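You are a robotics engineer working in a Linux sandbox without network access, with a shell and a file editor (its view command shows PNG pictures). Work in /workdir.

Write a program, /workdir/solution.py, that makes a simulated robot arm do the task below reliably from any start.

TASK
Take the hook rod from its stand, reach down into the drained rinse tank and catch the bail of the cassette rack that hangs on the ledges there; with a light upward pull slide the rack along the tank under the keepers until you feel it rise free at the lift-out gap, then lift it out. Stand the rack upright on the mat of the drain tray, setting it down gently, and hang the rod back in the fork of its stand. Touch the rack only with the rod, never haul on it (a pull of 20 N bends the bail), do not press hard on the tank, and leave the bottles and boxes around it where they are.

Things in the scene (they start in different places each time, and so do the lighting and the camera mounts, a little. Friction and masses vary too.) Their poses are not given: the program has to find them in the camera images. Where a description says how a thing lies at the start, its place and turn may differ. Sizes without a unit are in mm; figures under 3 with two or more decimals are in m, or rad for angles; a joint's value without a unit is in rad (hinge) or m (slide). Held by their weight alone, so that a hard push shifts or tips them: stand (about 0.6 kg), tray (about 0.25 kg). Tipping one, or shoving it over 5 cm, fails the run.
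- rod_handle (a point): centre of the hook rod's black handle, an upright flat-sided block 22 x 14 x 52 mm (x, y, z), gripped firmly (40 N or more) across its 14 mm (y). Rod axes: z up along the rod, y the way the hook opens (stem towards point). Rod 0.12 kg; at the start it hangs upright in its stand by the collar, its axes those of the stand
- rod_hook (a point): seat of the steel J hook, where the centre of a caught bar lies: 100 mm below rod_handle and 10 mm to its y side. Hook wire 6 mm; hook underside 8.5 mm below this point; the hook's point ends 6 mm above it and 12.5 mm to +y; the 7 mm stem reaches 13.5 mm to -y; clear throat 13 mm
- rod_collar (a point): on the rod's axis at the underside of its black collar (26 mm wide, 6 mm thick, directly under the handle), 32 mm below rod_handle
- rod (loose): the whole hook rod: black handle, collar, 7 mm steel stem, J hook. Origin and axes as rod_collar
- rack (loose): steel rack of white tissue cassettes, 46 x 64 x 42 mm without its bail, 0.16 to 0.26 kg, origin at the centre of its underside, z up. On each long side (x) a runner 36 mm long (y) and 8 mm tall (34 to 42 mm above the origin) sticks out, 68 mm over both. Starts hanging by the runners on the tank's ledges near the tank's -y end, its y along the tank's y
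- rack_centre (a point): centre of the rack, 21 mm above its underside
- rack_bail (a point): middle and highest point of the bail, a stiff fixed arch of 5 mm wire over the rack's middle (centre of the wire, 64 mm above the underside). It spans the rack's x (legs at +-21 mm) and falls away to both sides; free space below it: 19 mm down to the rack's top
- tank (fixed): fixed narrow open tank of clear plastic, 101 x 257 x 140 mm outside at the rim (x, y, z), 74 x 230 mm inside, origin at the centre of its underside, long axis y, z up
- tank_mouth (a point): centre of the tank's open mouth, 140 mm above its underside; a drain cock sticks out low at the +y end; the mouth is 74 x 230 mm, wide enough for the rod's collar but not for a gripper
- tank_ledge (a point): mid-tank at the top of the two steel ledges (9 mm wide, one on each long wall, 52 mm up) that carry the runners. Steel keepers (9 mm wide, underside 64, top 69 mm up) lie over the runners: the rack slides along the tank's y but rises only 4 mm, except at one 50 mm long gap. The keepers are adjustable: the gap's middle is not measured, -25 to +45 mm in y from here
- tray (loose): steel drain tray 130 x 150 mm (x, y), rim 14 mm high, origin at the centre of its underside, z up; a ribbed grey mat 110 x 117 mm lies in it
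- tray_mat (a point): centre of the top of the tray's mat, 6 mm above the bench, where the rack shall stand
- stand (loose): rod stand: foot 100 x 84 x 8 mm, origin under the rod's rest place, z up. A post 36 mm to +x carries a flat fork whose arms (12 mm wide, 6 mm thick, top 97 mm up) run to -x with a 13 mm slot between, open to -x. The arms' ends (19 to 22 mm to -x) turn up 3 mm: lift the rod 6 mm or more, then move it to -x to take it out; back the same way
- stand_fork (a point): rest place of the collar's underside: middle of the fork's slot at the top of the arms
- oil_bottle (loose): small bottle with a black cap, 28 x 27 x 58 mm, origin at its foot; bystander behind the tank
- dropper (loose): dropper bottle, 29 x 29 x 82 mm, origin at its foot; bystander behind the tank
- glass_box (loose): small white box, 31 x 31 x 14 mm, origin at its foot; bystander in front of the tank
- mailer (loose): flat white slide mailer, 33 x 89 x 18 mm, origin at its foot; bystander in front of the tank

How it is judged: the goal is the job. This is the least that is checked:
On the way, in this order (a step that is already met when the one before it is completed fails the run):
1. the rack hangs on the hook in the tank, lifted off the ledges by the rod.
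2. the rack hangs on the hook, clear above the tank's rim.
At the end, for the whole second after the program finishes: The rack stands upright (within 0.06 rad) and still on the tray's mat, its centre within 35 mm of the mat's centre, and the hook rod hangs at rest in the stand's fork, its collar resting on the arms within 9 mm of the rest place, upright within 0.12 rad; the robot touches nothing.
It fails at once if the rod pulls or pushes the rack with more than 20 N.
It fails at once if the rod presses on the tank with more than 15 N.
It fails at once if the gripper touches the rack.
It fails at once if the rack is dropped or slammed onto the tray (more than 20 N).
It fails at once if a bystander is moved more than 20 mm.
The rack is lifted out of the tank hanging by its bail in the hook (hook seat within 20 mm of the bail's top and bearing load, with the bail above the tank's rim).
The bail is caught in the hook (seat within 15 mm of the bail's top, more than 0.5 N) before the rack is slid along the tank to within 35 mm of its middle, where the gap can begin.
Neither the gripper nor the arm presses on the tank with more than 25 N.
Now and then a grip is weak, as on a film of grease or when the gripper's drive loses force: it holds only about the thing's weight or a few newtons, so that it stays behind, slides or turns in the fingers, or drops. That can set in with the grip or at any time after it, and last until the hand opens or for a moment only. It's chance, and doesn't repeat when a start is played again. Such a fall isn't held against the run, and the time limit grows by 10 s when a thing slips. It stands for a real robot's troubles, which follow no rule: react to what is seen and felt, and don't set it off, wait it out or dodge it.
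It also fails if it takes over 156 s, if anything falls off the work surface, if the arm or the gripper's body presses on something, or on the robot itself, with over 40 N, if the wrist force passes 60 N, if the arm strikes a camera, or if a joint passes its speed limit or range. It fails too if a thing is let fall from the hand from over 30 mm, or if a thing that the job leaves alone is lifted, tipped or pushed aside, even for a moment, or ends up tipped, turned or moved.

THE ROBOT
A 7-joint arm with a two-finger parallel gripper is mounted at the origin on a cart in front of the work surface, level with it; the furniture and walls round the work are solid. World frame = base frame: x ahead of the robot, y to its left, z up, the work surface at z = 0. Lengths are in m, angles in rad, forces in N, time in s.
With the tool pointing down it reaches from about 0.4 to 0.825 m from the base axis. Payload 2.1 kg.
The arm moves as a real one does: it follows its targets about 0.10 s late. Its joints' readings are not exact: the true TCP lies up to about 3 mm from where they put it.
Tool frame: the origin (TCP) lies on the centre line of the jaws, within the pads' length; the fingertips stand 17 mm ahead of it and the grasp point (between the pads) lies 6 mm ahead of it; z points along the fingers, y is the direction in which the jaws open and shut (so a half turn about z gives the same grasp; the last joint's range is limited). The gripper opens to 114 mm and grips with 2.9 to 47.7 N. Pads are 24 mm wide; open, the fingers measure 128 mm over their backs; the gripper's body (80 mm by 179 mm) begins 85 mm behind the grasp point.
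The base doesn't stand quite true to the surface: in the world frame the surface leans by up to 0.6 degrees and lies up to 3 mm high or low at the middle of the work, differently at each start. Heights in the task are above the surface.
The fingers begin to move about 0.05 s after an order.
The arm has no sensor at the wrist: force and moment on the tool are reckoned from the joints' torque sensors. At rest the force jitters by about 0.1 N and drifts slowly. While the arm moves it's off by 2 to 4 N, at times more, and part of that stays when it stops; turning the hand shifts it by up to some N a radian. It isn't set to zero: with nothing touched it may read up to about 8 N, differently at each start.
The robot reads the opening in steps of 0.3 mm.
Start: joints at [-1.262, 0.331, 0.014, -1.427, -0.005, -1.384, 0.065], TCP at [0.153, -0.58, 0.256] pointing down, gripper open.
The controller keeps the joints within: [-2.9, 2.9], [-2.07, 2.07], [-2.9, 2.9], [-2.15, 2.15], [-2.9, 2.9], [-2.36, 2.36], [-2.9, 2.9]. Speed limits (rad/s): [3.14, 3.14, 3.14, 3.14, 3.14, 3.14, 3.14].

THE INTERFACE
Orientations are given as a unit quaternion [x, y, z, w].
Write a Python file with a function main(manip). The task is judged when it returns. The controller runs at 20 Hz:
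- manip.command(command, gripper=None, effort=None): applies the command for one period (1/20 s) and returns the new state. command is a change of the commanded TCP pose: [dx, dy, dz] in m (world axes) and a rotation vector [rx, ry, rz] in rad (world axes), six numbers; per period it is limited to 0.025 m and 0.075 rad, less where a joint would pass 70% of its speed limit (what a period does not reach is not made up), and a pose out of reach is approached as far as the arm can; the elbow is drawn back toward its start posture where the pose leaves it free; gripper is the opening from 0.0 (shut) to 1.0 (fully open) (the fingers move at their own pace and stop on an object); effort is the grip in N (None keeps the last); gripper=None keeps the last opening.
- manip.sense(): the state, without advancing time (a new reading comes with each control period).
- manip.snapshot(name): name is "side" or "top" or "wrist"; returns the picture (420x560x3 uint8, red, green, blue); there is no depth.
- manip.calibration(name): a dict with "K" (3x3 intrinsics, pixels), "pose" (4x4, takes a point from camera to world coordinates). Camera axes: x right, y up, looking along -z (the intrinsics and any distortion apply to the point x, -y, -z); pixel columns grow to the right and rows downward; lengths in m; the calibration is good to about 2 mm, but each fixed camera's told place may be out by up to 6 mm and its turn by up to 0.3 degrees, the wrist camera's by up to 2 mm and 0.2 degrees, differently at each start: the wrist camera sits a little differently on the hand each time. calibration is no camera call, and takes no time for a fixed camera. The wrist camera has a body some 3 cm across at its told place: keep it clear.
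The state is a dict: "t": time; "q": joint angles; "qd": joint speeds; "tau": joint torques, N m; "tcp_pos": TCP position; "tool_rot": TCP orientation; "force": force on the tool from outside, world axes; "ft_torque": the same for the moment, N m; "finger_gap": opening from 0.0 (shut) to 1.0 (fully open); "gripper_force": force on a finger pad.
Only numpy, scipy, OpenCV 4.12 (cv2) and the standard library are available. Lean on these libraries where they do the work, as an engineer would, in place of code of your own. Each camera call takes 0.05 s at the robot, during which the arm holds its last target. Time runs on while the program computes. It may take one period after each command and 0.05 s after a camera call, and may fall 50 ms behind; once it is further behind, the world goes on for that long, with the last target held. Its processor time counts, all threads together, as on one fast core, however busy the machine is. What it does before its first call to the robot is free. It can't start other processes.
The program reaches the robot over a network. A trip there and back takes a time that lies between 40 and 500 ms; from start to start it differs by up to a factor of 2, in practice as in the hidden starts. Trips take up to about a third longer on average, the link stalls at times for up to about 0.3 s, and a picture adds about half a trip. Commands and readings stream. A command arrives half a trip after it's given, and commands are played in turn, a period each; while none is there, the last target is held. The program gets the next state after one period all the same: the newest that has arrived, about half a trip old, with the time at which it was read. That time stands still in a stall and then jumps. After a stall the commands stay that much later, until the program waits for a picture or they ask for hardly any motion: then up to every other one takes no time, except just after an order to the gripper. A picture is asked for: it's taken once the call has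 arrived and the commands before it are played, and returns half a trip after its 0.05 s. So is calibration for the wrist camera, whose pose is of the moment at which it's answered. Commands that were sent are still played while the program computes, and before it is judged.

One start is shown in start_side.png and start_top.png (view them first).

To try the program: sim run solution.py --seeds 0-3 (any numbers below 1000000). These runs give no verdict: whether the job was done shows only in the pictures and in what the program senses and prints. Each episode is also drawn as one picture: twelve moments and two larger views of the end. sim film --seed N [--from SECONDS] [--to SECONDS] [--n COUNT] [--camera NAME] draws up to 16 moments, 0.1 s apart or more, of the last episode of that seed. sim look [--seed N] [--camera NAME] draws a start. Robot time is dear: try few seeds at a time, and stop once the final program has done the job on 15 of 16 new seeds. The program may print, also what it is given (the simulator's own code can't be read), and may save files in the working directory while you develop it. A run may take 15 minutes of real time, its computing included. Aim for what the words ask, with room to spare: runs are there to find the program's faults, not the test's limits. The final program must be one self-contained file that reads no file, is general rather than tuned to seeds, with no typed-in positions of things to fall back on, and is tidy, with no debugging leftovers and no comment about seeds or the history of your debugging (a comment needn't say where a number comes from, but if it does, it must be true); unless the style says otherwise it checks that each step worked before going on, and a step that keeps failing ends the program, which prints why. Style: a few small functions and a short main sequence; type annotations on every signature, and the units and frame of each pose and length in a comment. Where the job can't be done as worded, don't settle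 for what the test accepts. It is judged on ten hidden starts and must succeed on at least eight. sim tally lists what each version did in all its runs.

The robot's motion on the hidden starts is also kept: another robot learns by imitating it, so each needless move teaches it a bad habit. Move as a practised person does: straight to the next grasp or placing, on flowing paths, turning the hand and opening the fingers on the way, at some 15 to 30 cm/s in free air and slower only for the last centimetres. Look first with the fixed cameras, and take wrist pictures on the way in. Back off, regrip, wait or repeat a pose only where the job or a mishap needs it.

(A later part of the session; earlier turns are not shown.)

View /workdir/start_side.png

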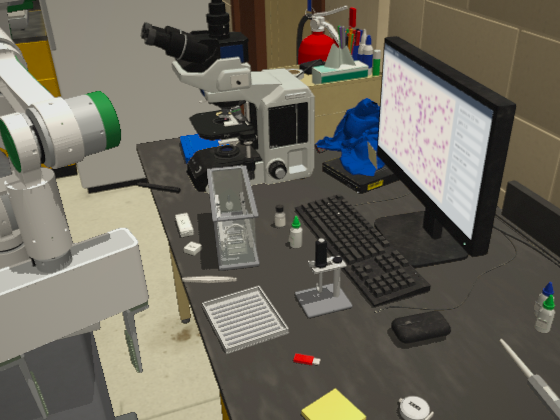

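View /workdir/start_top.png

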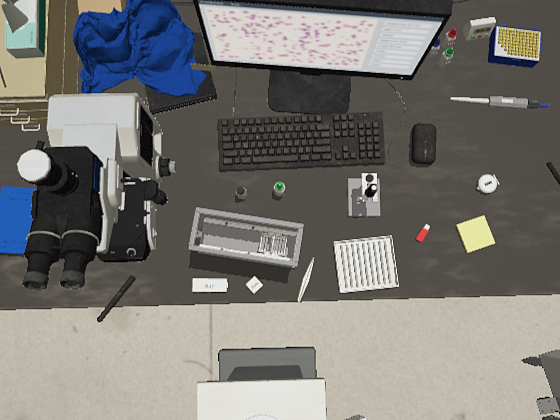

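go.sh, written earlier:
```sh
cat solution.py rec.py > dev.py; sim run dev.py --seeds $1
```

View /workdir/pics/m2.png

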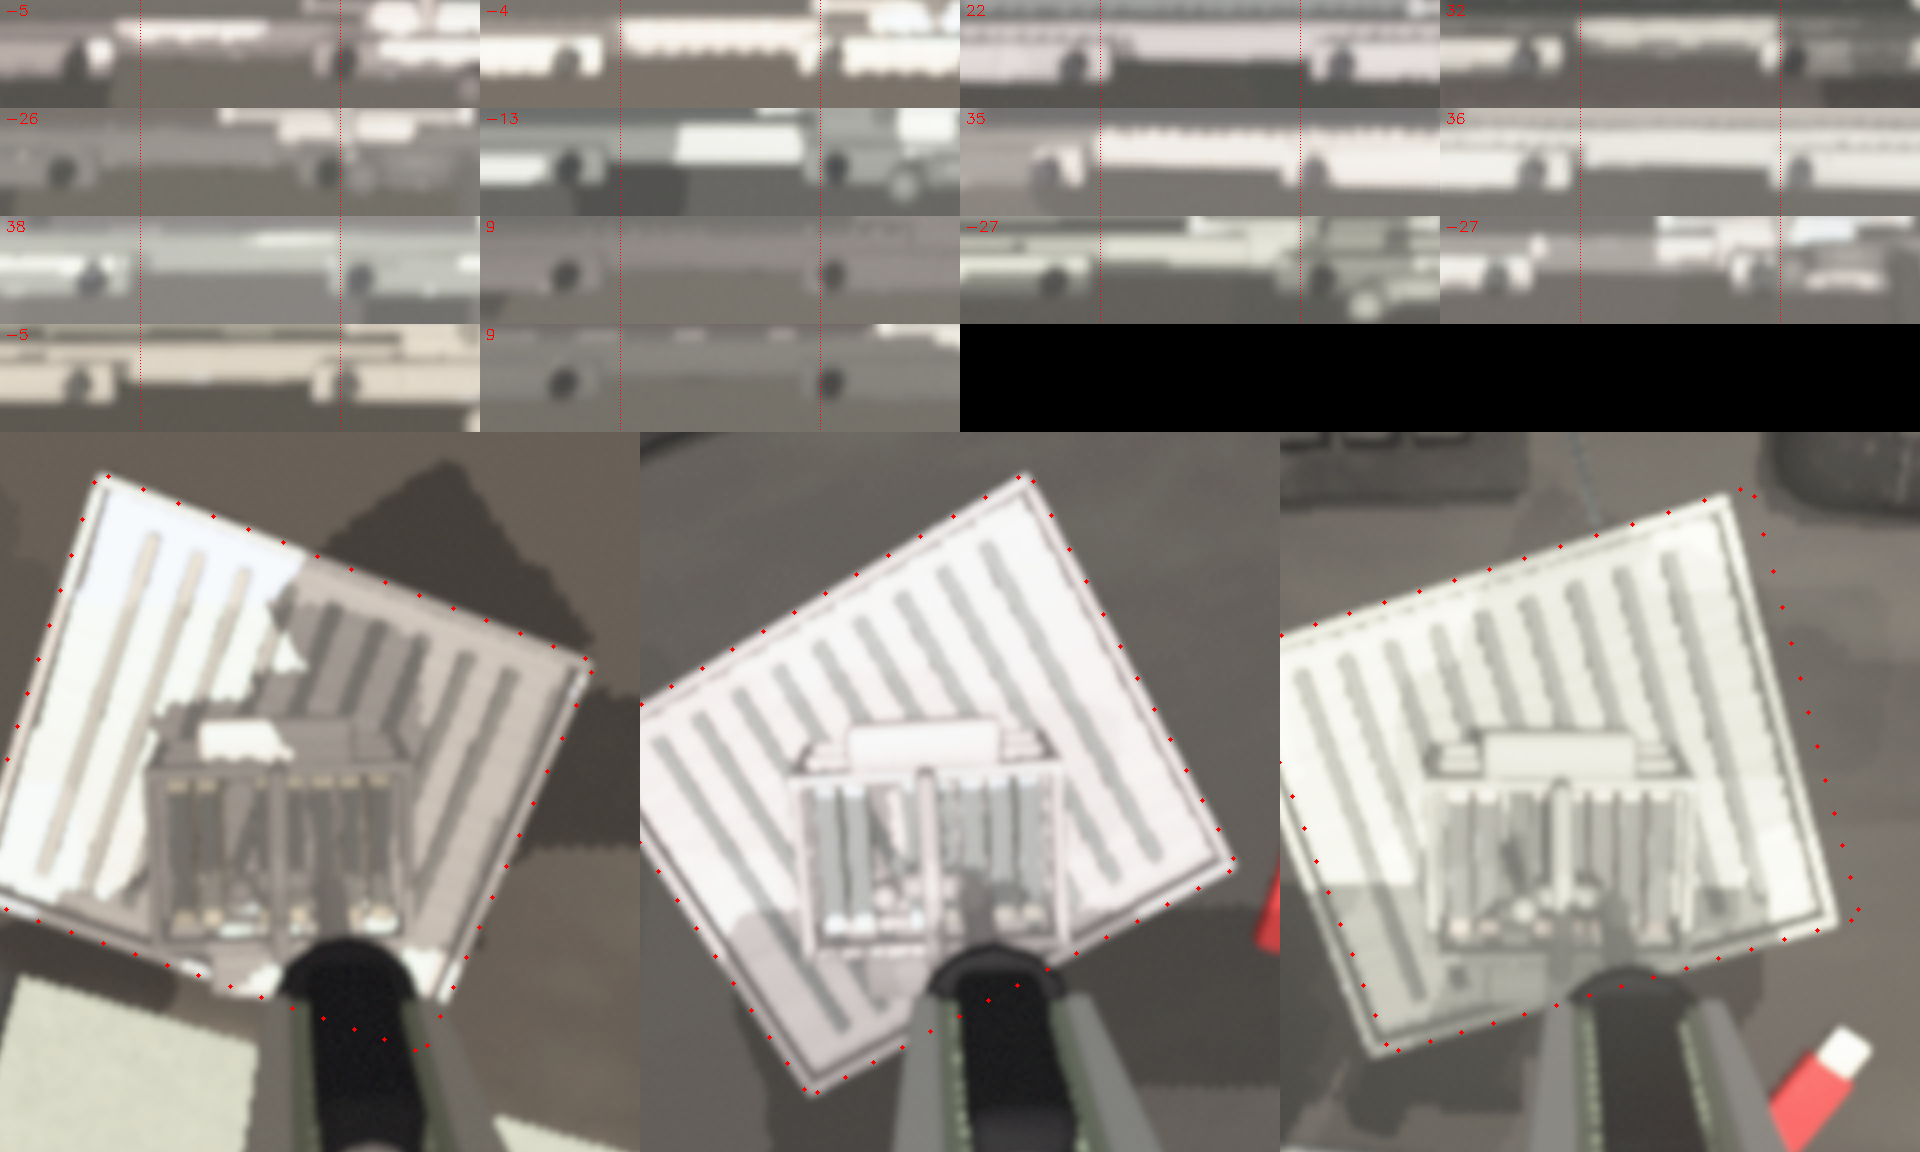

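```bash
cd /workdir && cat -n solution.py
```

```bash
cd /workdir && cat go.sh rec.py an.py t13.py show.py; ls d | wc -l; ls -t d | head -30
```

```text
     1	"""Fetch the cassette rack from the rinse tank with the hook rod and stand it on the tray.
     2	
     3	Units are m, rad, N and s. A pose is a 4x4 matrix, in the world frame unless a comment says
     4	otherwise. The hand frame lies at the TCP with z up and the jaws along y, like the held rod.
     5	"""
     6	from dataclasses import dataclass
     7	from itertools import product
     8	from typing import Any
     9	
    10	import cv2
    11	import numpy as np
    12	from scipy.ndimage import gaussian_filter1d, map_coordinates
    13	from scipy.optimize import least_squares
    14	from scipy.spatial.transform import Rotation
    15	
    16	Array = np.ndarray
    17	
    18	PERIOD = 0.05  # s, one command
    19	FAST, NEAR, SLOW = 0.25, 0.10, 0.04  # m/s: free air, close to things, last centimetres
    20	TURN = 0.9  # rad/s
    21	GRIP = 46.0  # N
    22	JAW = 0.114  # m, full opening
    23	OPEN = 0.045  # m, opening round the handle
    24	TRIES = 5
    25	PULL = 7.0  # N on the hook while sliding, the rack's weight included
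    26	PULL_GAIN = 0.00012  # m by which the target leads the hand per N of missing pull
    27	
    28	FORK_TOP = 0.097  # m, stand frame z
    29	FORK_LIFT = 0.010  # m, collar above the fork while it passes the arms' ends
    30	FORK_FRONT = -0.055  # m, stand frame x at which the rod is clear of the fork
    31	RIM = 0.140  # m, tank frame z
    32	RACK_HANGS = 0.018  # m, tank frame z of the underside of the rack on the ledges
    33	KEEPERS = 0.086  # m, tank frame z of the seat when the keepers hold the rack down
    34	GAP_RANGE = (-0.025, 0.045)  # m, tank frame y of the gap's middle
    35	GAP_AHEAD = 0.016  # m from where the rack starts to rise to the middle of the gap
    36	MAT_TOP = 0.006  # m, tray frame z
    37	BAIL = 0.064  # m, rack frame z of the bail's top (centre of the wire)
    38	HOOK_UNDER = 0.0495  # m, rack frame z of the seat while the hook's point passes under the bail
    39	HOOK_ASIDE = 0.019  # m, seat to -y of the bail, so that the point clears it
    40	
    41	
    42	class Failure(Exception):
    43	    """The job cannot go on."""
    44	
    45	
    46	class Mishap(Exception):
    47	    """A step went wrong, but can be tried again."""
    48	
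    49	
    50	# ---------------------------------------------------------------- poses and outlines
    51	
    52	def poses(values: Array) -> Array:
    53	    """Poses from rows of x, y, z (m) and yaw, pitch, roll (rad)."""
    54	    out = np.zeros(values.shape[:-1] + (4, 4))
    55	    out[..., :3, :3] = Rotation.from_euler("ZYX", values[..., 3:]).as_matrix()
    56	    out[..., :3, 3] = values[..., :3]
    57	    out[..., 3, 3] = 1.0
    58	    return out
    59	
    60	
    61	def coords(pose: Array) -> Array:
    62	    """x, y, z (m) and yaw, pitch, roll (rad) of a pose."""
    63	    return np.r_[pose[:3, 3], Rotation.from_matrix(pose[:3, :3]).as_euler("ZYX")]
    64	
    65	
    66	def at(x: float = 0.0, y: float = 0.0, z: float = 0.0, yaw: float = 0.0) -> Array:
    67	    """An upright pose (m, rad)."""
    68	    return poses(np.array([x, y, z, yaw, 0.0, 0.0]))
    69	
    70	
    71	def seat(frame: Array, y: float, z: float) -> Array:
    72	    """Pose of the upright rod whose hook seat lies at (0, y, z) m in the given frame."""
    73	    return frame @ at(0.0, y, z) @ np.linalg.inv(SEAT)
    74	
    75	
    76	def rectangle(x: float, y: float, z: float, step: float, x0: float = 0.0, side: int = 1) -> Array:
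    77	    """Outline of a level x by y rectangle centred at (x0, 0, z) m, brighter inside if side is 1.
    78	
    79	    An outline has a row per sample: its place, and the level direction to the brighter side.
    80	    """
    81	    along_x, along_y = (np.linspace(0.003 - s / 2, s / 2 - 0.003, round(s / step)) for s in (x, y))
    82	    return np.array([[x0 + s * x / 2, t, z, -s * side, 0, 0] for s in (-1, 1) for t in along_y]
    83	                    + [[x0 + t, s * y / 2, z, 0, -s * side, 0] for s in (-1, 1) for t in along_x])
    84	
    85	
    86	def arc(centre: tuple[float, float, float], radius: float, half: float, count: int, side: int = 1) -> Array:
    87	    """Outline of a level arc (m) that reaches half (rad) to both sides of +x."""
    88	    angles = np.linspace(-half, half, count)
    89	    outward = np.c_[np.cos(angles), np.sin(angles), np.zeros(count)]
    90	    return np.c_[centre + radius * outward, -side * outward]
    91	
    92	
    93	def bar(y: float, z: float, side: int) -> Array:
    94	    """Outline of an edge across the rack at (y, z) m, brighter towards side * y."""
    95	    return np.array([[x, y, z, 0, side, 0] for x in np.linspace(-0.016, 0.016, 10)])
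    96	
    97	
    98	# Outlines as seen from above, each in its thing's own frame.
    99	TANK = np.vstack([rectangle(0.101, 0.258, RIM, 0.012), rectangle(0.074, 0.231, RIM, 0.012, side=-1)])
   100	TRAY = rectangle(0.130, 0.150, 0.014, 0.010)
   101	STAND = np.vstack([rectangle(0.100, 0.084, 0.008, 0.007, 0.006),
   102	                   rectangle(0.072, 0.037, FORK_TOP, 0.007, 0.014)])
   103	CAP = arc((0.0, 0.0, 0.060), 0.0059, 3.0, 20)  # pale disc on top of the handle
   104	COLLAR = arc((0.0, 0.0, 0.002), 0.0128, 0.9, 14, side=-1)  # the part that the fingers leave in view
   105	ROD = np.vstack([CAP, COLLAR])
   106	HUNG_ROD = np.vstack([ROD, STAND - [0, 0, FORK_TOP, 0, 0, 0]])  # with its stand, rod frame
   107	RACK = np.vstack([bar(s * y, z, -s) for s in (-1, 1) for y, z in ((0.032, 0.042), (0.0025, 0.062))]  # ends, bail
   108	                 + [arc((x, y, 0.033), 0.0023, 2.6, 6) for x in (-0.0172, 0.0172)  # pale cassette corners
   109	                    for y in (-0.0245, -0.0175, -0.0105, 0.0175, 0.0245)])
   110	
   111	FLIP = np.diag([1.0, -1.0, -1.0])  # turns the tool frame into the hand frame
   112	SEAT = at(0.0, 0.010, -0.068)  # the hook's seat, rod frame
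   113	GRASP = at(z=-0.032)  # the rod in the hand frame, TCP at the handle's centre
   114	
   115	
   116	# ---------------------------------------------------------------- vision
   117	
   118	@dataclass
   119	class View:
   120	    """A picture as log brightness, with its intrinsics (pixels) and the camera's pose."""
   121	    image: Array
   122	    intrinsics: Array
   123	    camera: Array
   124	
   125	    def project(self, points: Array) -> Array:
   126	        """Pixels (column, row) of points (m, world frame)."""
   127	        rays = (points - self.camera[:3, 3]) @ self.camera[:3, :3] @ FLIP @ self.intrinsics.T
   128	        return rays[..., :2] / rays[..., 2:]
   129	
   130	    def draw(self, outline: Array, pose: Array) -> tuple[Array, Array]:
   131	        """Pixels of an outline at one pose or many, and unit normals to its brighter side."""
   132	        turn = np.swapaxes(pose[..., :3, :3], -1, -2)
   133	        points = outline[:, :3] @ turn + pose[..., None, :3, 3]
   134	        pixels = self.project(points)
   135	        along = self.project(points + 1e-4 * np.cross(outline[:, 3:], [0, 0, 1]) @ turn) - pixels
   136	        return pixels, along[..., ::-1] * [1, -1] / np.linalg.norm(along, axis=-1, keepdims=True)
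   137	
   138	    def sample(self, image: Array, pixels: Array) -> Array:
   139	        """Values of an image at pixels; nothing is seen beyond its border."""
   140	        return map_coordinates(image, [pixels[..., 1], pixels[..., 0]], order=1, mode="nearest")
   141	
   142	
   143	def brightness(picture: Array) -> Array:
   144	    """Log brightness, in which an edge is as strong in shadow as in light."""
   145	    return np.log(cv2.cvtColor(picture, cv2.COLOR_RGB2GRAY).astype(np.float32) + 10.0)
   146	
   147	
   148	def edge_field(image: Array) -> tuple[Array, Array]:
   149	    """Gradient down the rows and along the columns, nearly of unit length at any clear edge."""
   150	    down, across = np.gradient(cv2.GaussianBlur(image, (0, 0), 0.8))
   151	    size = np.hypot(down, across) + 0.04
   152	    return down / size, across / size
   153	
   154	
   155	def search_bench(view: View, outline: Array, name: str, taken: list[Array]) -> Array:
   156	    """Rough pose of a thing anywhere in the arm's reach, away from the poses already taken."""
   157	    cell, pad = 0.0025, 60  # m, cells
   158	    x, y = np.meshgrid(np.arange(0.35 / cell - pad, 0.80 / cell + pad) * cell,  # m, world frame
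   159	                       np.arange(-0.45 / cell - pad, 0.35 / cell + pad) * cell, indexing="ij")
   160	    fields = {z: edge_field(view.sample(view.image, view.project(np.dstack([x, y, np.full_like(x, z)]))))
   161	              for z in set(outline[:, 2])}
   162	    x, y = x[pad:-pad, pad:-pad], y[pad:-pad, pad:-pad]
   163	    free = np.all([x > 0] + [np.hypot(x - p[0, 3], y - p[1, 3]) > 0.09 for p in taken], axis=0)
   164	    found = []
   165	    for yaw in np.radians(np.arange(-42, 43, 3)):
   166	        turn = at(yaw=yaw)[:2, :2].T
   167	        total = np.zeros(x.shape, np.float32)
   168	        for (i, j), z, normal in zip(np.rint(outline[:, :2] @ turn / cell).astype(int) + pad,
   169	                                     outline[:, 2], (outline[:, 3:5] @ turn).astype(np.float32)):
   170	            for share, field in zip(normal, fields[z]):
   171	                total += share * field[i:i + x.shape[0], j:j + x.shape[1]]
   172	        best = np.argmax(total * free)
   173	        found.append((total.flat[best] / len(outline), x.flat[best], y.flat[best], yaw))
   174	    score, *place, yaw = max(found)
   175	    if score < 0.35:
   176	        raise Failure(f"the {name} is not to be seen from above")
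   177	    return at(*place, yaw=yaw)
   178	
   179	
   180	def search_near(view: View, outline: Array, guess: Array, **ranges: Array) -> tuple[Array, float]:
   181	    """Best pose, and its edge score (at most 1), among shifts (m, rad) in the guess's frame."""
   182	    axes = [ranges.get(name, [0.0]) for name in ("x", "y", "z", "yaw", "pitch", "roll")]
   183	    candidates = guess @ poses(np.array(list(product(*axes))))
   184	    pixels, normals = view.draw(outline, candidates)
   185	    down, across = (view.sample(field, pixels) for field in edge_field(view.image))
   186	    scores = np.mean(across * normals[..., 0] + down * normals[..., 1], axis=1)
   187	    return candidates[scores.argmax()], float(scores.max())
   188	
   189	
   190	def refine(view: View, outline: Array, guess: Array, **spread: float) -> Array:
   191	    """Fit a pose to the nearest edges; spread (m, rad, in the guess's frame) frees its axes."""
   192	    scale = np.array([spread.get(name, 0.0) for name in ("x", "y", "z", "yaw", "pitch", "roll")])
   193	    shift = np.zeros(6)
   194	    for reach in (3.0, 2.0, 1.5):  # pixels
   195	        pixels, normals = view.draw(outline, guess @ poses(shift * scale))
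   196	        steps = np.arange(-reach - 1, reach + 1.01, 0.1)
   197	        profiles = np.exp(view.sample(view.image, pixels[:, None] + steps[:, None] * normals[:, None]))
   198	        slopes = gaussian_filter1d(profiles, 6, axis=1, order=1)[:, 10:-10]
   199	        peak = slopes.argmax(axis=1)
   200	        clear = (peak > 0) & (peak < slopes.shape[1] - 1) & (slopes.max(axis=1) > 0.3)
   201	        edges = pixels + steps[10 + peak, None] * normals
   202	
   203	        def errors(trial: Array) -> Array:
   204	            drawn = view.draw(outline, guess @ poses(trial * scale))[0]
   205	            return np.r_[np.sum((drawn - edges) * normals, axis=1)[clear], 0.5 * trial]
   206	
   207	        shift = least_squares(errors, shift, loss="soft_l1", f_scale=0.4, max_nfev=8, ftol=1e-3).x
   208	    return guess @ poses(shift * scale)
   209	
   210	
   211	def span(half: float, step: float) -> Array:
   212	    """Values from -half to half."""
   213	    return np.arange(-half, half + step / 2, step)
   214	
   215	
   216	def locate(view: View, outline: Array, guess: Array, name: str) -> Array:
   217	    """Exact pose of a thing on the bench from a wrist picture and its rough pose."""
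   218	    pose, score = search_near(view, outline, guess, x=span(0.020, 0.002), y=span(0.020, 0.002),
   219	                              yaw=span(0.03, 0.03))
   220	    if score < 0.25:
   221	        raise Failure(f"the {name} is not where the top camera saw it")
   222	    return refine(view, outline, pose, x=0.005, y=0.005, z=0.003, yaw=0.03)
   223	
   224	
   225	# ---------------------------------------------------------------- the arm
   226	
   227	class Arm:
   228	    """Moves the hand so that the rod, held or about to be, reaches given poses."""
   229	
   230	    def __init__(self, manip: Any, woken: float) -> None:
   231	        """woken is the time (s) of a first tiny command, after which the arm settles on its target.
   232	
   233	        Commands are only changes of that target, so it has to be read off the settled arm.
   234	        """
   235	        self.manip = manip
   236	        while manip.sense()["t"] < woken + 1.2:
   237	            manip.command(np.zeros(6))
   238	        asked = manip.sense()["t"]
   239	        wrist = manip.calibration("wrist")
   240	        self.state = manip.sense()
   241	        self.delay = self.state["t"] - asked + 0.2  # s from a command until its effect is read
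   242	        self.intrinsics = wrist["K"]
   243	        self.eye = np.linalg.inv(self.hand()) @ wrist["pose"]  # the wrist camera, hand frame
   244	        self.target = self.hand()  # commanded pose of the hand
   245	        self.held = GRASP  # the rod, hand frame
   246	        self.cap = 0.0  # m, what find_cap gives while the rod has not slipped
   247	        self.holding = False
   248	        self.readings: list[tuple[float, float]] = []  # world z of the TCP (m) and of the force (N)
   249	
   250	    def hand(self) -> Array:
   251	        """Pose of the hand as last read."""
   252	        pose = at(*self.state["tcp_pos"])
   253	        pose[:3, :3] = Rotation.from_quat(self.state["tool_rot"]).as_matrix() @ FLIP
   254	        return pose
   255	
   256	    def rod(self) -> Array:
   257	        """Pose of the rod as last read."""
   258	        return self.hand() @ self.held
   259	
   260	    def aim(self) -> Array:
   261	        """Commanded pose of the rod."""
   262	        return self.target @ self.held
   263	
   264	    def weak(self) -> bool:
   265	        """Whether the fingers have lost their force."""
   266	        return self.state["gripper_force"] < 0.7 * GRIP
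   267	
   268	    def step(self, rod: Array, opening: float | None = None) -> None:
   269	        """Command the rod's pose, and perhaps the opening (m), for one period."""
   270	        hand = rod @ np.linalg.inv(self.held)
   271	        turn = Rotation.from_matrix(hand[:3, :3] @ self.target[:3, :3].T).as_rotvec()
   272	        self.state = self.manip.command(np.r_[hand[:3, 3] - self.target[:3, 3], turn],
   273	                                        None if opening is None else opening / JAW, GRIP)
< truncated lines 274-316 >
...elf.find_cap(View(view.image, view.intrinsics, self.hand() @ self.eye))
   317	
   318	    def slipped(self, view: View) -> bool:
   319	        """Whether the rod has slid or turned in the fingers; if so, follow its new pose."""
   320	        collar_there = search_near(view, COLLAR, self.rod(), x=span(0.001, 0.0005))[1] > 0.45
   321	        if collar_there and abs(self.find_cap(view) - self.cap) < 0.001:
   322	            return False
   323	        pivot = at(z=0.030)  # middle of the gripped part, rod frame
   324	        outline = ROD - np.r_[pivot[:3, 3], 0, 0, 0]
   325	        believed = self.rod() @ pivot
   326	        pose, score = search_near(view, outline, believed, z=np.arange(-0.036, 0.013, 0.001),
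   327	                                  pitch=span(0.04, 0.02))
   328	        turned, better = search_near(view, outline, believed, z=np.arange(-0.036, 0.013, 0.002),
   329	                                     pitch=span(0.48, 0.04), x=span(0.014, 0.002))
   330	        if better > score + 0.08:
   331	            pose, score = turned, better
   332	        if score < 0.35:
   333	            raise Failure("the rod is not to be seen between the fingers")
   334	        pose = refine(view, outline, pose, x=0.0005, z=0.005, pitch=0.05)
   335	        self.held = np.linalg.inv(self.hand()) @ pose @ np.linalg.inv(pivot)
   336	        self.cap = self.find_cap(view)
   337	        return True
   338	
   339	
   340	# ---------------------------------------------------------------- the job
   341	
   342	@dataclass
   343	class Scene:
   344	    """Best known poses. rest is the rod's in its stand; the rack's is where it would rest."""
   345	    tank: Array
   346	    tray: Array
   347	    rest: Array
   348	    rack: Array
   349	    felt: float = 0.0  # m by which things were felt to be higher than they were seen
   350	
   351	
   352	def lifted(pose: Array, height: float) -> Array:
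   353	    """The pose, raised if need be to a world z (m)."""
   354	    return at(z=max(height - pose[2, 3], 0.0)) @ pose
   355	
   356	
   357	def survey(manip: Any) -> Scene:
   358	    """Rough poses from the top camera."""
   359	    top = manip.calibration("top")
   360	    view = View(brightness(manip.snapshot("top")), top["K"], top["pose"])
   361	    tank = search_bench(view, TANK, "tank", [])
   362	    tray = search_bench(view, TRAY, "tray", [tank])
   363	    stand = search_bench(view, STAND, "stand", [tank, tray])
   364	    rack, _ = search_near(view, RACK, tank @ at(z=RACK_HANGS), y=np.arange(-0.070, -0.040, 0.001))
   365	    return Scene(tank, tray, stand @ at(z=FORK_TOP), rack)
   366	
   367	
   368	def reach_for_rod(arm: Arm, scene: Scene) -> None:
   369	    """Go over the stand, find the rod exactly and put the open fingers round its handle."""
   370	    arm.move((scene.rest @ at(z=0.11), FAST), (scene.rest @ at(z=0.075), NEAR), opening=OPEN)
   371	    scene.rest = locate(arm.look(), HUNG_ROD, scene.rest, "stand")
   372	    arm.move((scene.rest @ at(z=0.02), 0.12), (scene.rest, 0.05), ease=0.5)
   373	
   374	
   375	def take_rod(arm: Arm, scene: Scene) -> None:
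   376	    """Grip the rod and raise it just off the fork; grip again if it does not come along."""
   377	    for _ in range(TRIES):
   378	        if arm.held is not GRASP:
   379	            arm.held = GRASP
   380	            arm.move((scene.rest, SLOW), ease=0.2)
   381	        arm.hold(0.3, opening=0.0)
   382	        view = arm.look()
   383	        if abs(arm.state["finger_gap"] * JAW - 0.014) < 0.002 and not arm.weak():
   384	            arm.sight_rod(view)
   385	            arm.move((scene.rest @ at(z=FORK_LIFT), SLOW), ease=0.2)
   386	            if not arm.slipped(arm.look()) and not arm.weak():
   387	                arm.holding = True
   388	                return
   389	            arm.move((scene.rest, SLOW), ease=0.2)
   390	        print("The grip on the rod is poor: gripping again.")
   391	        arm.hold(0.4, opening=OPEN)
   392	    raise Failure("the rod cannot be gripped firmly")
   393	
   394	
   395	def carry_to_tank(arm: Arm, scene: Scene) -> None:
   396	    """Draw the rod out of the fork, bring it over the rack and find tank and rack exactly."""
   397	    front = scene.rest @ at(FORK_FRONT, 0.0, 0.025)
   398	    over = seat(scene.rack, -HOOK_ASIDE, RIM - RACK_HANGS + 0.04)
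   399	    arm.move((front, 0.08), (front @ at(z=0.12), 0.2), (over, FAST), ease=0.7)
   400	    view = arm.look()
   401	    if arm.slipped(view) or arm.weak():
   402	        raise Mishap("the grip gave way on the way to the tank")
   403	    scene.tank = locate(view, TANK, scene.tank, "tank")
   404	    rack, score = search_near(view, RACK, scene.tank @ at(z=RACK_HANGS),
   405	                              x=span(0.002, 0.001), y=span(0.083, 0.0005))
   406	    if score < 0.25:
   407	        raise Failure("the rack is not to be seen in the tank")
   408	    scene.rack = scene.tank @ at(0.0, (np.linalg.inv(scene.tank) @ rack)[1, 3], RACK_HANGS)
   409	
   410	
   411	def catch_bail(arm: Arm, rack: Array) -> float:
   412	    """Scoop the hook under the bail; returns the vertical force (N) read with the hook empty."""
   413	    first = len(arm.readings)
   414	    arm.move((seat(rack, -HOOK_ASIDE, BAIL + 0.045), 0.16), (seat(rack, -HOOK_ASIDE, BAIL + 0.012), 0.09),
   415	             (seat(rack, -HOOK_ASIDE, HOOK_UNDER + 0.003), SLOW), (seat(rack, -0.014, HOOK_UNDER), 0.03),
   416	             (seat(rack, 0.0, HOOK_UNDER), 0.03), (seat(rack, 0.0, BAIL - 0.001), 0.025), ease=0.4)
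   417	    arm.hold(arm.delay)
   418	    heights, forces = np.transpose(arm.readings[first:])
   419	    return float(np.median(forces[heights < heights.min() + 0.006]))
   420	
   421	
   422	def feel(arm: Arm, tank: Array, empty: float) -> tuple[float, float, float]:
   423	    """The seat's y and z (m, tank frame) and the pull on it (N); empty is read with no load (N)."""
   424	    if arm.weak():
   425	        raise Mishap("the grip went weak in the tank")
   426	    _, y, z = (np.linalg.inv(tank) @ arm.rod() @ SEAT)[:3, 3]
   427	    return y, z, empty - np.mean([force for _, force in arm.readings[-2:]])
   428	
   429	
   430	def pull_to_keepers(arm: Arm, scene: Scene, empty: float) -> bool:
   431	    """Lift the rack off the ledges until the keepers stop it; false if nothing does."""
   432	    y = (np.linalg.inv(scene.tank) @ scene.rack)[1, 3]
   433	    for _ in range(round(20.0 / PERIOD)):
   434	        _, z, pull = feel(arm, scene.tank, empty)
   435	        if pull > 0.9 * PULL:
   436	            scene.felt = z - KEEPERS
   437	            return True
   438	        if z > KEEPERS + 0.008:
   439	            return False
   440	        arm.step(seat(scene.tank, y, z + min(PULL_GAIN * (1.6 * PULL - pull), 0.0011)))
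   441	    raise Mishap("the hook does not rise")
   442	
   443	
   444	def slide_to_gap(arm: Arm, tank: Array, empty: float) -> None:
   445	    """Slide the rack under the keepers with a light pull until it is felt to rise into the gap.
   446	
   447	    The slide never runs more than GAP_AHEAD past the place where the keepers were last felt, so
   448	    it ends in the middle of the gap however late the readings come.
   449	    """
   450	    y, keepers, _ = feel(arm, tank, empty)  # m, tank frame: commanded y, z of the seat held down
   451	    last, way, speed = y, 1.0, 0.0  # m, tank frame y where last held down; direction; m/s
   452	    for _ in range(round(30.0 / PERIOD)):
   453	        here, z, pull = feel(arm, tank, empty)
   454	        rise = z - keepers
   455	        if rise > 0.003 and z > KEEPERS + 0.002:
   456	            arm.move((seat(tank, last + way * GAP_AHEAD, z + 0.001), 0.02), ease=0.1)
   457	            return
   458	        if pull > 0.9 * PULL or (pull > 0.65 * PULL and rise < 0.0002):
   459	            last, keepers = here, z if pull > 0.9 * PULL else keepers + min(rise, 0.02 * speed * PERIOD)
   460	        if way > 0 and last > GAP_RANGE[1] + 0.005:
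   461	            way, speed = -1.0, 0.0
   462	        if way < 0 and last < GAP_RANGE[0] - 0.010:
   463	            break
   464	        room = GAP_AHEAD - way * (y - last)
   465	        speed = np.clip(room / 0.15, 0.0, min(speed + 0.004, 0.011 / arm.delay, 0.03))
   466	        y += way * speed * PERIOD
   467	        gain = PULL_GAIN * np.interp(rise, [0.001, 0.002], [1.0, 2.2])
   468	        arm.step(seat(tank, y, z + gain * (PULL - pull)))
   469	    raise Mishap("the rack did not rise anywhere along the tank")
   470	
   471	
   472	def on_hook(arm: Arm, view: View, resting: Array) -> bool:
   473	    """Whether the picture shows the rack hanging on the hook rather than at the resting pose."""
   474	    hanging = at(*(arm.rod() @ SEAT)[:3, 3], coords(resting)[3]) @ at(z=-BAIL)
   475	    hangs, rests = (search_near(view, RACK, pose, x=span(0.004, 0.001), y=span(0.004, 0.001),
   476	                                yaw=span(0.12, 0.04))[1] for pose in (hanging, resting))
   477	    return hangs > rests
   478	
   479	
   480	def still_loaded(arm: Arm, before: View, now: View) -> bool:
   481	    """Whether the picture just taken shows the same load under the hook as an earlier one."""
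   482	    column, row = np.rint(now.project((arm.rod() @ SEAT @ at(0.006, 0.0, -0.028))[:3, 3])).astype(int)
   483	    details = [view.image - cv2.GaussianBlur(view.image, (0, 0), 2.0) for view in (before, now)]
   484	    old, new = (detail / (np.abs(detail) + 0.04) for detail in details)
   485	    match = cv2.matchTemplate(new[row - 20:row + 16, column - 37:column + 37],
   486	                              old[row - 16:row + 12, column - 32:column + 32], cv2.TM_CCOEFF_NORMED)
   487	    return bool(match.max() > 0.45)
   488	
   489	
   490	def unhook(arm: Arm, rack: Array, clear: float) -> None:
   491	    """Lower the rack to its resting pose, slip the hook out and raise it to rack frame z clear (m)."""
   492	    close = min((np.linalg.inv(rack) @ arm.aim() @ SEAT)[2, 3], BAIL + 0.012)  # m, rack frame z
   493	    arm.move((seat(rack, 0.0, close), 0.08), (seat(rack, 0.0, HOOK_UNDER), 0.025),
   494	             (seat(rack, -0.014, HOOK_UNDER), 0.03), (seat(rack, -0.021, HOOK_UNDER + 0.004), 0.03),
   495	             (seat(rack, -0.021, BAIL + 0.008), 0.06), (seat(rack, -0.021, clear), 0.15), ease=0.4)
   496	
   497	
   498	def free_rack(arm: Arm, scene: Scene) -> None:
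   499	    """Hook the rack and bring it up into the gap; after a mishap, leave it on the ledges."""
   500	    empty = catch_bail(arm, scene.rack)
   501	    try:
   502	        held_down = pull_to_keepers(arm, scene, empty)
   503	        if held_down:
   504	            slide_to_gap(arm, scene.tank, empty)
   505	        view = arm.look()
   506	        if arm.slipped(view) or arm.weak():
   507	            raise Mishap("the grip gave way in the tank")
   508	        if not held_down and not on_hook(arm, view, scene.rack):
   509	            raise Mishap("the hook missed the bail")
   510	    except Mishap:
   511	        arm.move((at(z=-0.003) @ arm.aim(), SLOW), ease=0.1)
   512	        arm.slipped(arm.look())
   513	        y = (np.linalg.inv(scene.tank) @ arm.rod() @ SEAT)[1, 3]
   514	        scene.rack = scene.tank @ at(0.0, y, RACK_HANGS + scene.felt)
   515	        unhook(arm, scene.rack, RIM - RACK_HANGS + 0.04)
   516	        raise
   517	
   518	
   519	def stand_rack_on_tray(arm: Arm, scene: Scene) -> None:
   520	    """Lift the rack out of the tank, set it down on the middle of the mat and unhook it."""
   521	    yaw = coords(scene.tank)[3]
   522	    high = seat(scene.tank, 0.0, RIM + BAIL + 0.025)[2, 3]  # m, world z of the rod
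   523	    over = seat(at(*scene.tray[:3, 3], yaw), 0.0, BAIL + 0.05)
   524	    arm.move((at(z=0.012) @ arm.aim(), 0.05), (lifted(arm.aim(), high), 0.18),
   525	             (lifted(over, high), 0.22), (over, 0.15))
   526	    loaded = arm.look()
   527	    arm.slipped(loaded)
   528	    scene.tray = locate(loaded, TRAY, scene.tray, "tray")
   529	    scene.rack = at(*scene.tray[:3, 3], yaw) @ at(z=MAT_TOP + scene.felt)
   530	    for _ in range(TRIES):
   531	        unhook(arm, scene.rack, BAIL + 0.04)
   532	        view = arm.look()
   533	        arm.slipped(view)
   534	        if not still_loaded(arm, loaded, view):
   535	            return
   536	        print("The rack is still on the hook: setting it down again.")
   537	        scene.rack = scene.rack @ at(z=-0.002)
   538	    raise Failure("the hook does not come off the bail")
   539	
   540	
   541	def hang_rod(arm: Arm, rest: Array) -> None:
   542	    """Carry the rod to the stand, slide it into the fork and open the fingers."""
   543	    front = rest @ at(FORK_FRONT, 0.0, 0.045)
   544	    high = max(rest[2, 3] + 0.12, arm.aim()[2, 3])  # m, world z of the rod
   545	    arm.move((lifted(arm.aim(), high), FAST), (lifted(front, high), FAST), (front, 0.2))
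   546	    arm.slipped(arm.look())
   547	    arm.move((rest @ at(-0.035, 0.0, FORK_LIFT), NEAR), (rest @ at(z=FORK_LIFT - 0.002), 0.06),
   548	             (rest, 0.025), ease=0.4)
   549	    arm.hold(0.15)
   550	    arm.holding = False
   551	    arm.hold(0.3, opening=OPEN)
   552	
   553	
   554	def withdraw(arm: Arm, rest: Array) -> None:
   555	    """Raise the open hand off the rod and check that the rod hangs in the fork."""
   556	    arm.held = GRASP
   557	    arm.move((rest @ at(z=0.08), 0.15), ease=0.4)
   558	    if search_near(arm.look(), ROD, rest, x=span(0.007, 0.001), y=span(0.006, 0.001))[1] < 0.35:
   559	        raise Failure("the rod does not hang in its place")
   560	
   561	
   562	def fetch_rack(arm: Arm, scene: Scene) -> None:
   563	    """Get the rack onto the hook and into the gap, with a fresh grip after each mishap."""
   564	    for _ in range(TRIES):
   565	        take_rod(arm, scene)
   566	        try:
   567	            carry_to_tank(arm, scene)
   568	            free_rack(arm, scene)
   569	            return
   570	        except Mishap as mishap:
   571	            print(f"Starting again from the stand: {mishap}.")
   572	            hang_rod(arm, scene.rest)
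   573	    withdraw(arm, scene.rest)
   574	    raise Failure("the rack could not be got out of the tank")
   575	
   576	
   577	def main(manip: Any) -> None:
   578	    """Do the job, or print why it had to stop."""
   579	    try:
   580	        woken = manip.command(np.array([0.0, 0.0, 0.0002, 0.0, 0.0, 0.0]))["t"]
   581	        scene = survey(manip)
   582	        arm = Arm(manip, woken)
   583	        reach_for_rod(arm, scene)
   584	        fetch_rack(arm, scene)
   585	        stand_rack_on_tray(arm, scene)
   586	        hang_rod(arm, scene.rest)
   587	        withdraw(arm, scene.rest)
   588	        print("Done: the rack stands on the tray and the rod hangs in its stand.")
   589	    except Failure as failure:
   590	        print(f"Stopped: {failure}.")
```

```text
cat solution.py rec.py > dev.py; sim run dev.py --seeds $1

_main=main
import sys as _s
def _wrap(name,fmt):
    f=globals()[name]
    def g(*a,**k):
        r=f(*a,**k);t=fmt(_s._getframe(1).f_code.co_name,a,r)
        if t: _out.append(t)
        return r
    globals()[name]=g
_out=[]
def _sl(self,view,f=Arm.slipped):
    h=self.held;r=f(self,view)
    if r: _out.append('SLIP '+str((coords(np.linalg.inv(h)@self.held)*1e3).round(1)))
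    return r
Arm.slipped=_sl
_wrap('search_near',lambda w,a,r:None if w in('find_cap',) else f'{w[:4]}:{r[1]:.2f}'+(' y=%.1f'%(1e3*(np.linalg.inv(a[2])@r[0])[1,3]) if w in('survey','carry_to_tank') else ''))
_wrap('refine',lambda w,a,r:str((coords(r)[:4]*1e3).round(1)) if w=='locate' else 'd%.1f'%(1e3*(np.linalg.inv(_s._getframe(2).f_locals['believed'])@r)[2,3]) if w=='slipped' else None)
_wrap('pull_to_keepers',lambda w,a,r:f'keepers {r} felt {a[1].felt*1e3:.1f} empty {a[2]:.1f} delay {a[0].delay:.2f}')
_wrap('slide_to_gap',lambda w,a,r:'gap at %.1f'%(1e3*(np.linalg.inv(a[1])@a[0].aim()@SEAT)[1,3]))
def main(manip):
    import pickle,time,traceback,sys
    L={'cmd':[],'pics':[],'cal':{}}
    def where():
        return [f.name for f in traceback.extract_stack() if f.name not in('where','command','step','main','<module>','snapshot')][-3:]
    class M:
        def command(s,c,gripper=None,effort=None):
            r=manip.command(c,gripper,effort);L['cmd'].append((np.array(c),gripper,r,where()));return r
        def sense(s): return manip.sense()
        def snapshot(s,n):
            im=manip.snapshot(n);L['pics'].append((n,im,manip.sense(),where()));return im
        def calibration(s,n):
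            c=manip.calibration(n);L['cal'][n]=(c,manip.sense());return c
    np.set_printoptions(precision=4,suppress=True)
    try: _main(M())
    finally:
        print(' '.join(_out))
        w=[round(c[2]['t'],1) for c in L['cmd'] if .1<c[2]['finger_gap']<.127 and 0<c[2]['gripper_force']<35 and 'withdraw' not in c[3]];print('weak',w[:3],w[-1:],len(w))
        tag='%d_%d'%tuple(abs(L['cal']['top'][0]['pose'][:2,3]*1e5))
        f=f'/workdir/d/s{time.time():.2f}_{tag}.pkl';print(f);pickle.dump(L,open(f,'wb'))
from solution import *
import pickle,glob,time,sys
np.set_printoptions(precision=4,suppress=True,linewidth=160)
def load(f):
    L=pickle.load(open(f if isinstance(f,str) else sorted(glob.glob('d/s*.pkl'))[f],'rb'))
    a=Arm.__new__(Arm);c,a.state=L['cal']['wrist'];eye=np.linalg.inv(a.hand())@c['pose']
    V=[]
    for n,im,s,w in L['pics']:
        a.state=s
        V.append(View(brightness(im),c['K'],a.hand()@eye) if n=='wrist' else View(brightness(im),L['cal'][n][0]['K'],L['cal'][n][0]['pose']));V[-1].rgb=im;V[-1].state=s;V[-1].w=w;V[-1].hand=a.hand()
    return L,V
def ov(v,items,S=5):
    im=cv2.resize((255*(v.rgb/255)**.7).astype(np.uint8),None,fx=S,fy=S,interpolation=cv2.INTER_CUBIC)
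    for o,p in items:
        for u in v.draw(o,p)[0]: cv2.circle(im,tuple(np.rint((u+.5)*S-.5).astype(int)),2,(255,0,0),-1)
    return im[...,::-1]
from an import *
rows=[];tr_=[]
for f in sorted(glob.glob('d/s*.pkl'))[8:]:
    L,V=load(f)
    it=[i for i,v in enumerate(V) if 'carry_to_tank' in v.w][-1];v=V[it];g=V[it+1]
    t0=search_bench(V[0],TANK,'',[]);t=locate(v,TANK,t0,'')
    y=(np.linalg.inv(t)@g.hand@GRASP@SEAT)[1,3]
    X,Y=np.meshgrid(np.arange(-.018,-.045,-.00025),np.arange(.06,-.06,-.00025)+y,indexing='ij')
    P=np.dstack([X,Y,X*0+.069])@t[:3,:3].T+t[:3,3]
    im=cv2.remap((255*(v.rgb/255)**.7).astype(np.uint8),v.project(P).astype(np.float32),None,cv2.INTER_CUBIC)
    im[::3,140]=im[::3,340]=(255,0,0);cv2.putText(im,'%.0f'%(y*1e3),(5,15),0,.5,(255,0,0));rows.append(im[...,::-1])
    w=[v for v in V if 'stand_rack_on_tray' in v.w][0];tr=search_bench(V[0],TRAY,'',[t0]);p=locate(w,TRAY,tr,'')
    if '32066' in f or '32482' in f or '33897' in f: tr_.append(ov(w,[(TRAY,p)],4)[400:1120,840:1480])
rows+=[rows[0]*0]*4
cv2.imwrite('pics/m2.png',np.vstack([np.hstack(rows[i*4:i*4+4]) for i in range(4)]+[np.hstack(tr_)]))
import pickle,glob,cv2,numpy as np,sys
f=sys.argv[1] if sys.argv[1].endswith('pkl') else sorted(glob.glob('d/s*.pkl'))[int(sys.argv[1])]
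L=pickle.load(open(f,'rb'))
ims=[cv2.resize(p[1][90:370,140:420],None,fx=1.7,fy=1.7,interpolation=cv2.INTER_CUBIC) for p in L['pics'][1:]]
n=(len(ims)+3)//4;ims+=[ims[0]*0]*4
cv2.imwrite('pics/m.png',np.vstack([np.hstack(ims[i*4:i*4+4]) for i in range(n)])[...,::-1])
P=np.cumsum([c[0][:3] for c in L['cmd']],0)+[.153,-.5802,.2557]
pat=sys.argv[2].split(',') if len(sys.argv)>2 else [];k=int(sys.argv[3]) if len(sys.argv)>3 else 3
for p,(c,g,s,w) in list(zip(P,L['cmd']))[::k]:
  if any(x in '/'.join(w) for x in pat): print('/'.join(w[-2:]),round(s['t'],2),(p*1000).round(1),(s['tcp_pos']*1000).round(1),s['force'].round(1),round(s['finger_gap']*114,1),round(s['gripper_force']))
27
s1799215793.75_30374_6530.pkl
s1799215789.46_33861_5393.pkl
s1799215748.09_32204_7725.pkl
s1799215747.28_32066_5005.pkl
s1799215743.26_31434_5003.pkl
s1799215743.21_35294_6888.pkl
s1799215575.45_32817_5073.pkl
s1799215567.37_31653_4792.pkl
s1799215563.88_31626_5192.pkl
s1799215555.66_34334_6014.pkl
s1799215435.95_33921_5178.pkl
s1799215433.36_33897_7221.pkl
s1799215431.07_32482_4338.pkl
s1799215427.80_32129_6322.pkl
s1799215127.97_35480_4873.pkl
s1799215113.61_32818_6680.pkl
s1799215095.99_35598_4863.pkl
s1799215092.77_33187_6143.pkl
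s1799214880.51_34488_4652.pkl
s1799214721.07_34488_4652.pkl
s1799214595.95_34488_4652.pkl
s1799214534.31_34488_4652.pkl
r1799214164.658.pkl
r1799214113.809.pkl
q1799213929.791.pkl
p1799213723.765.pkl
p1799213723.236.pkl
```

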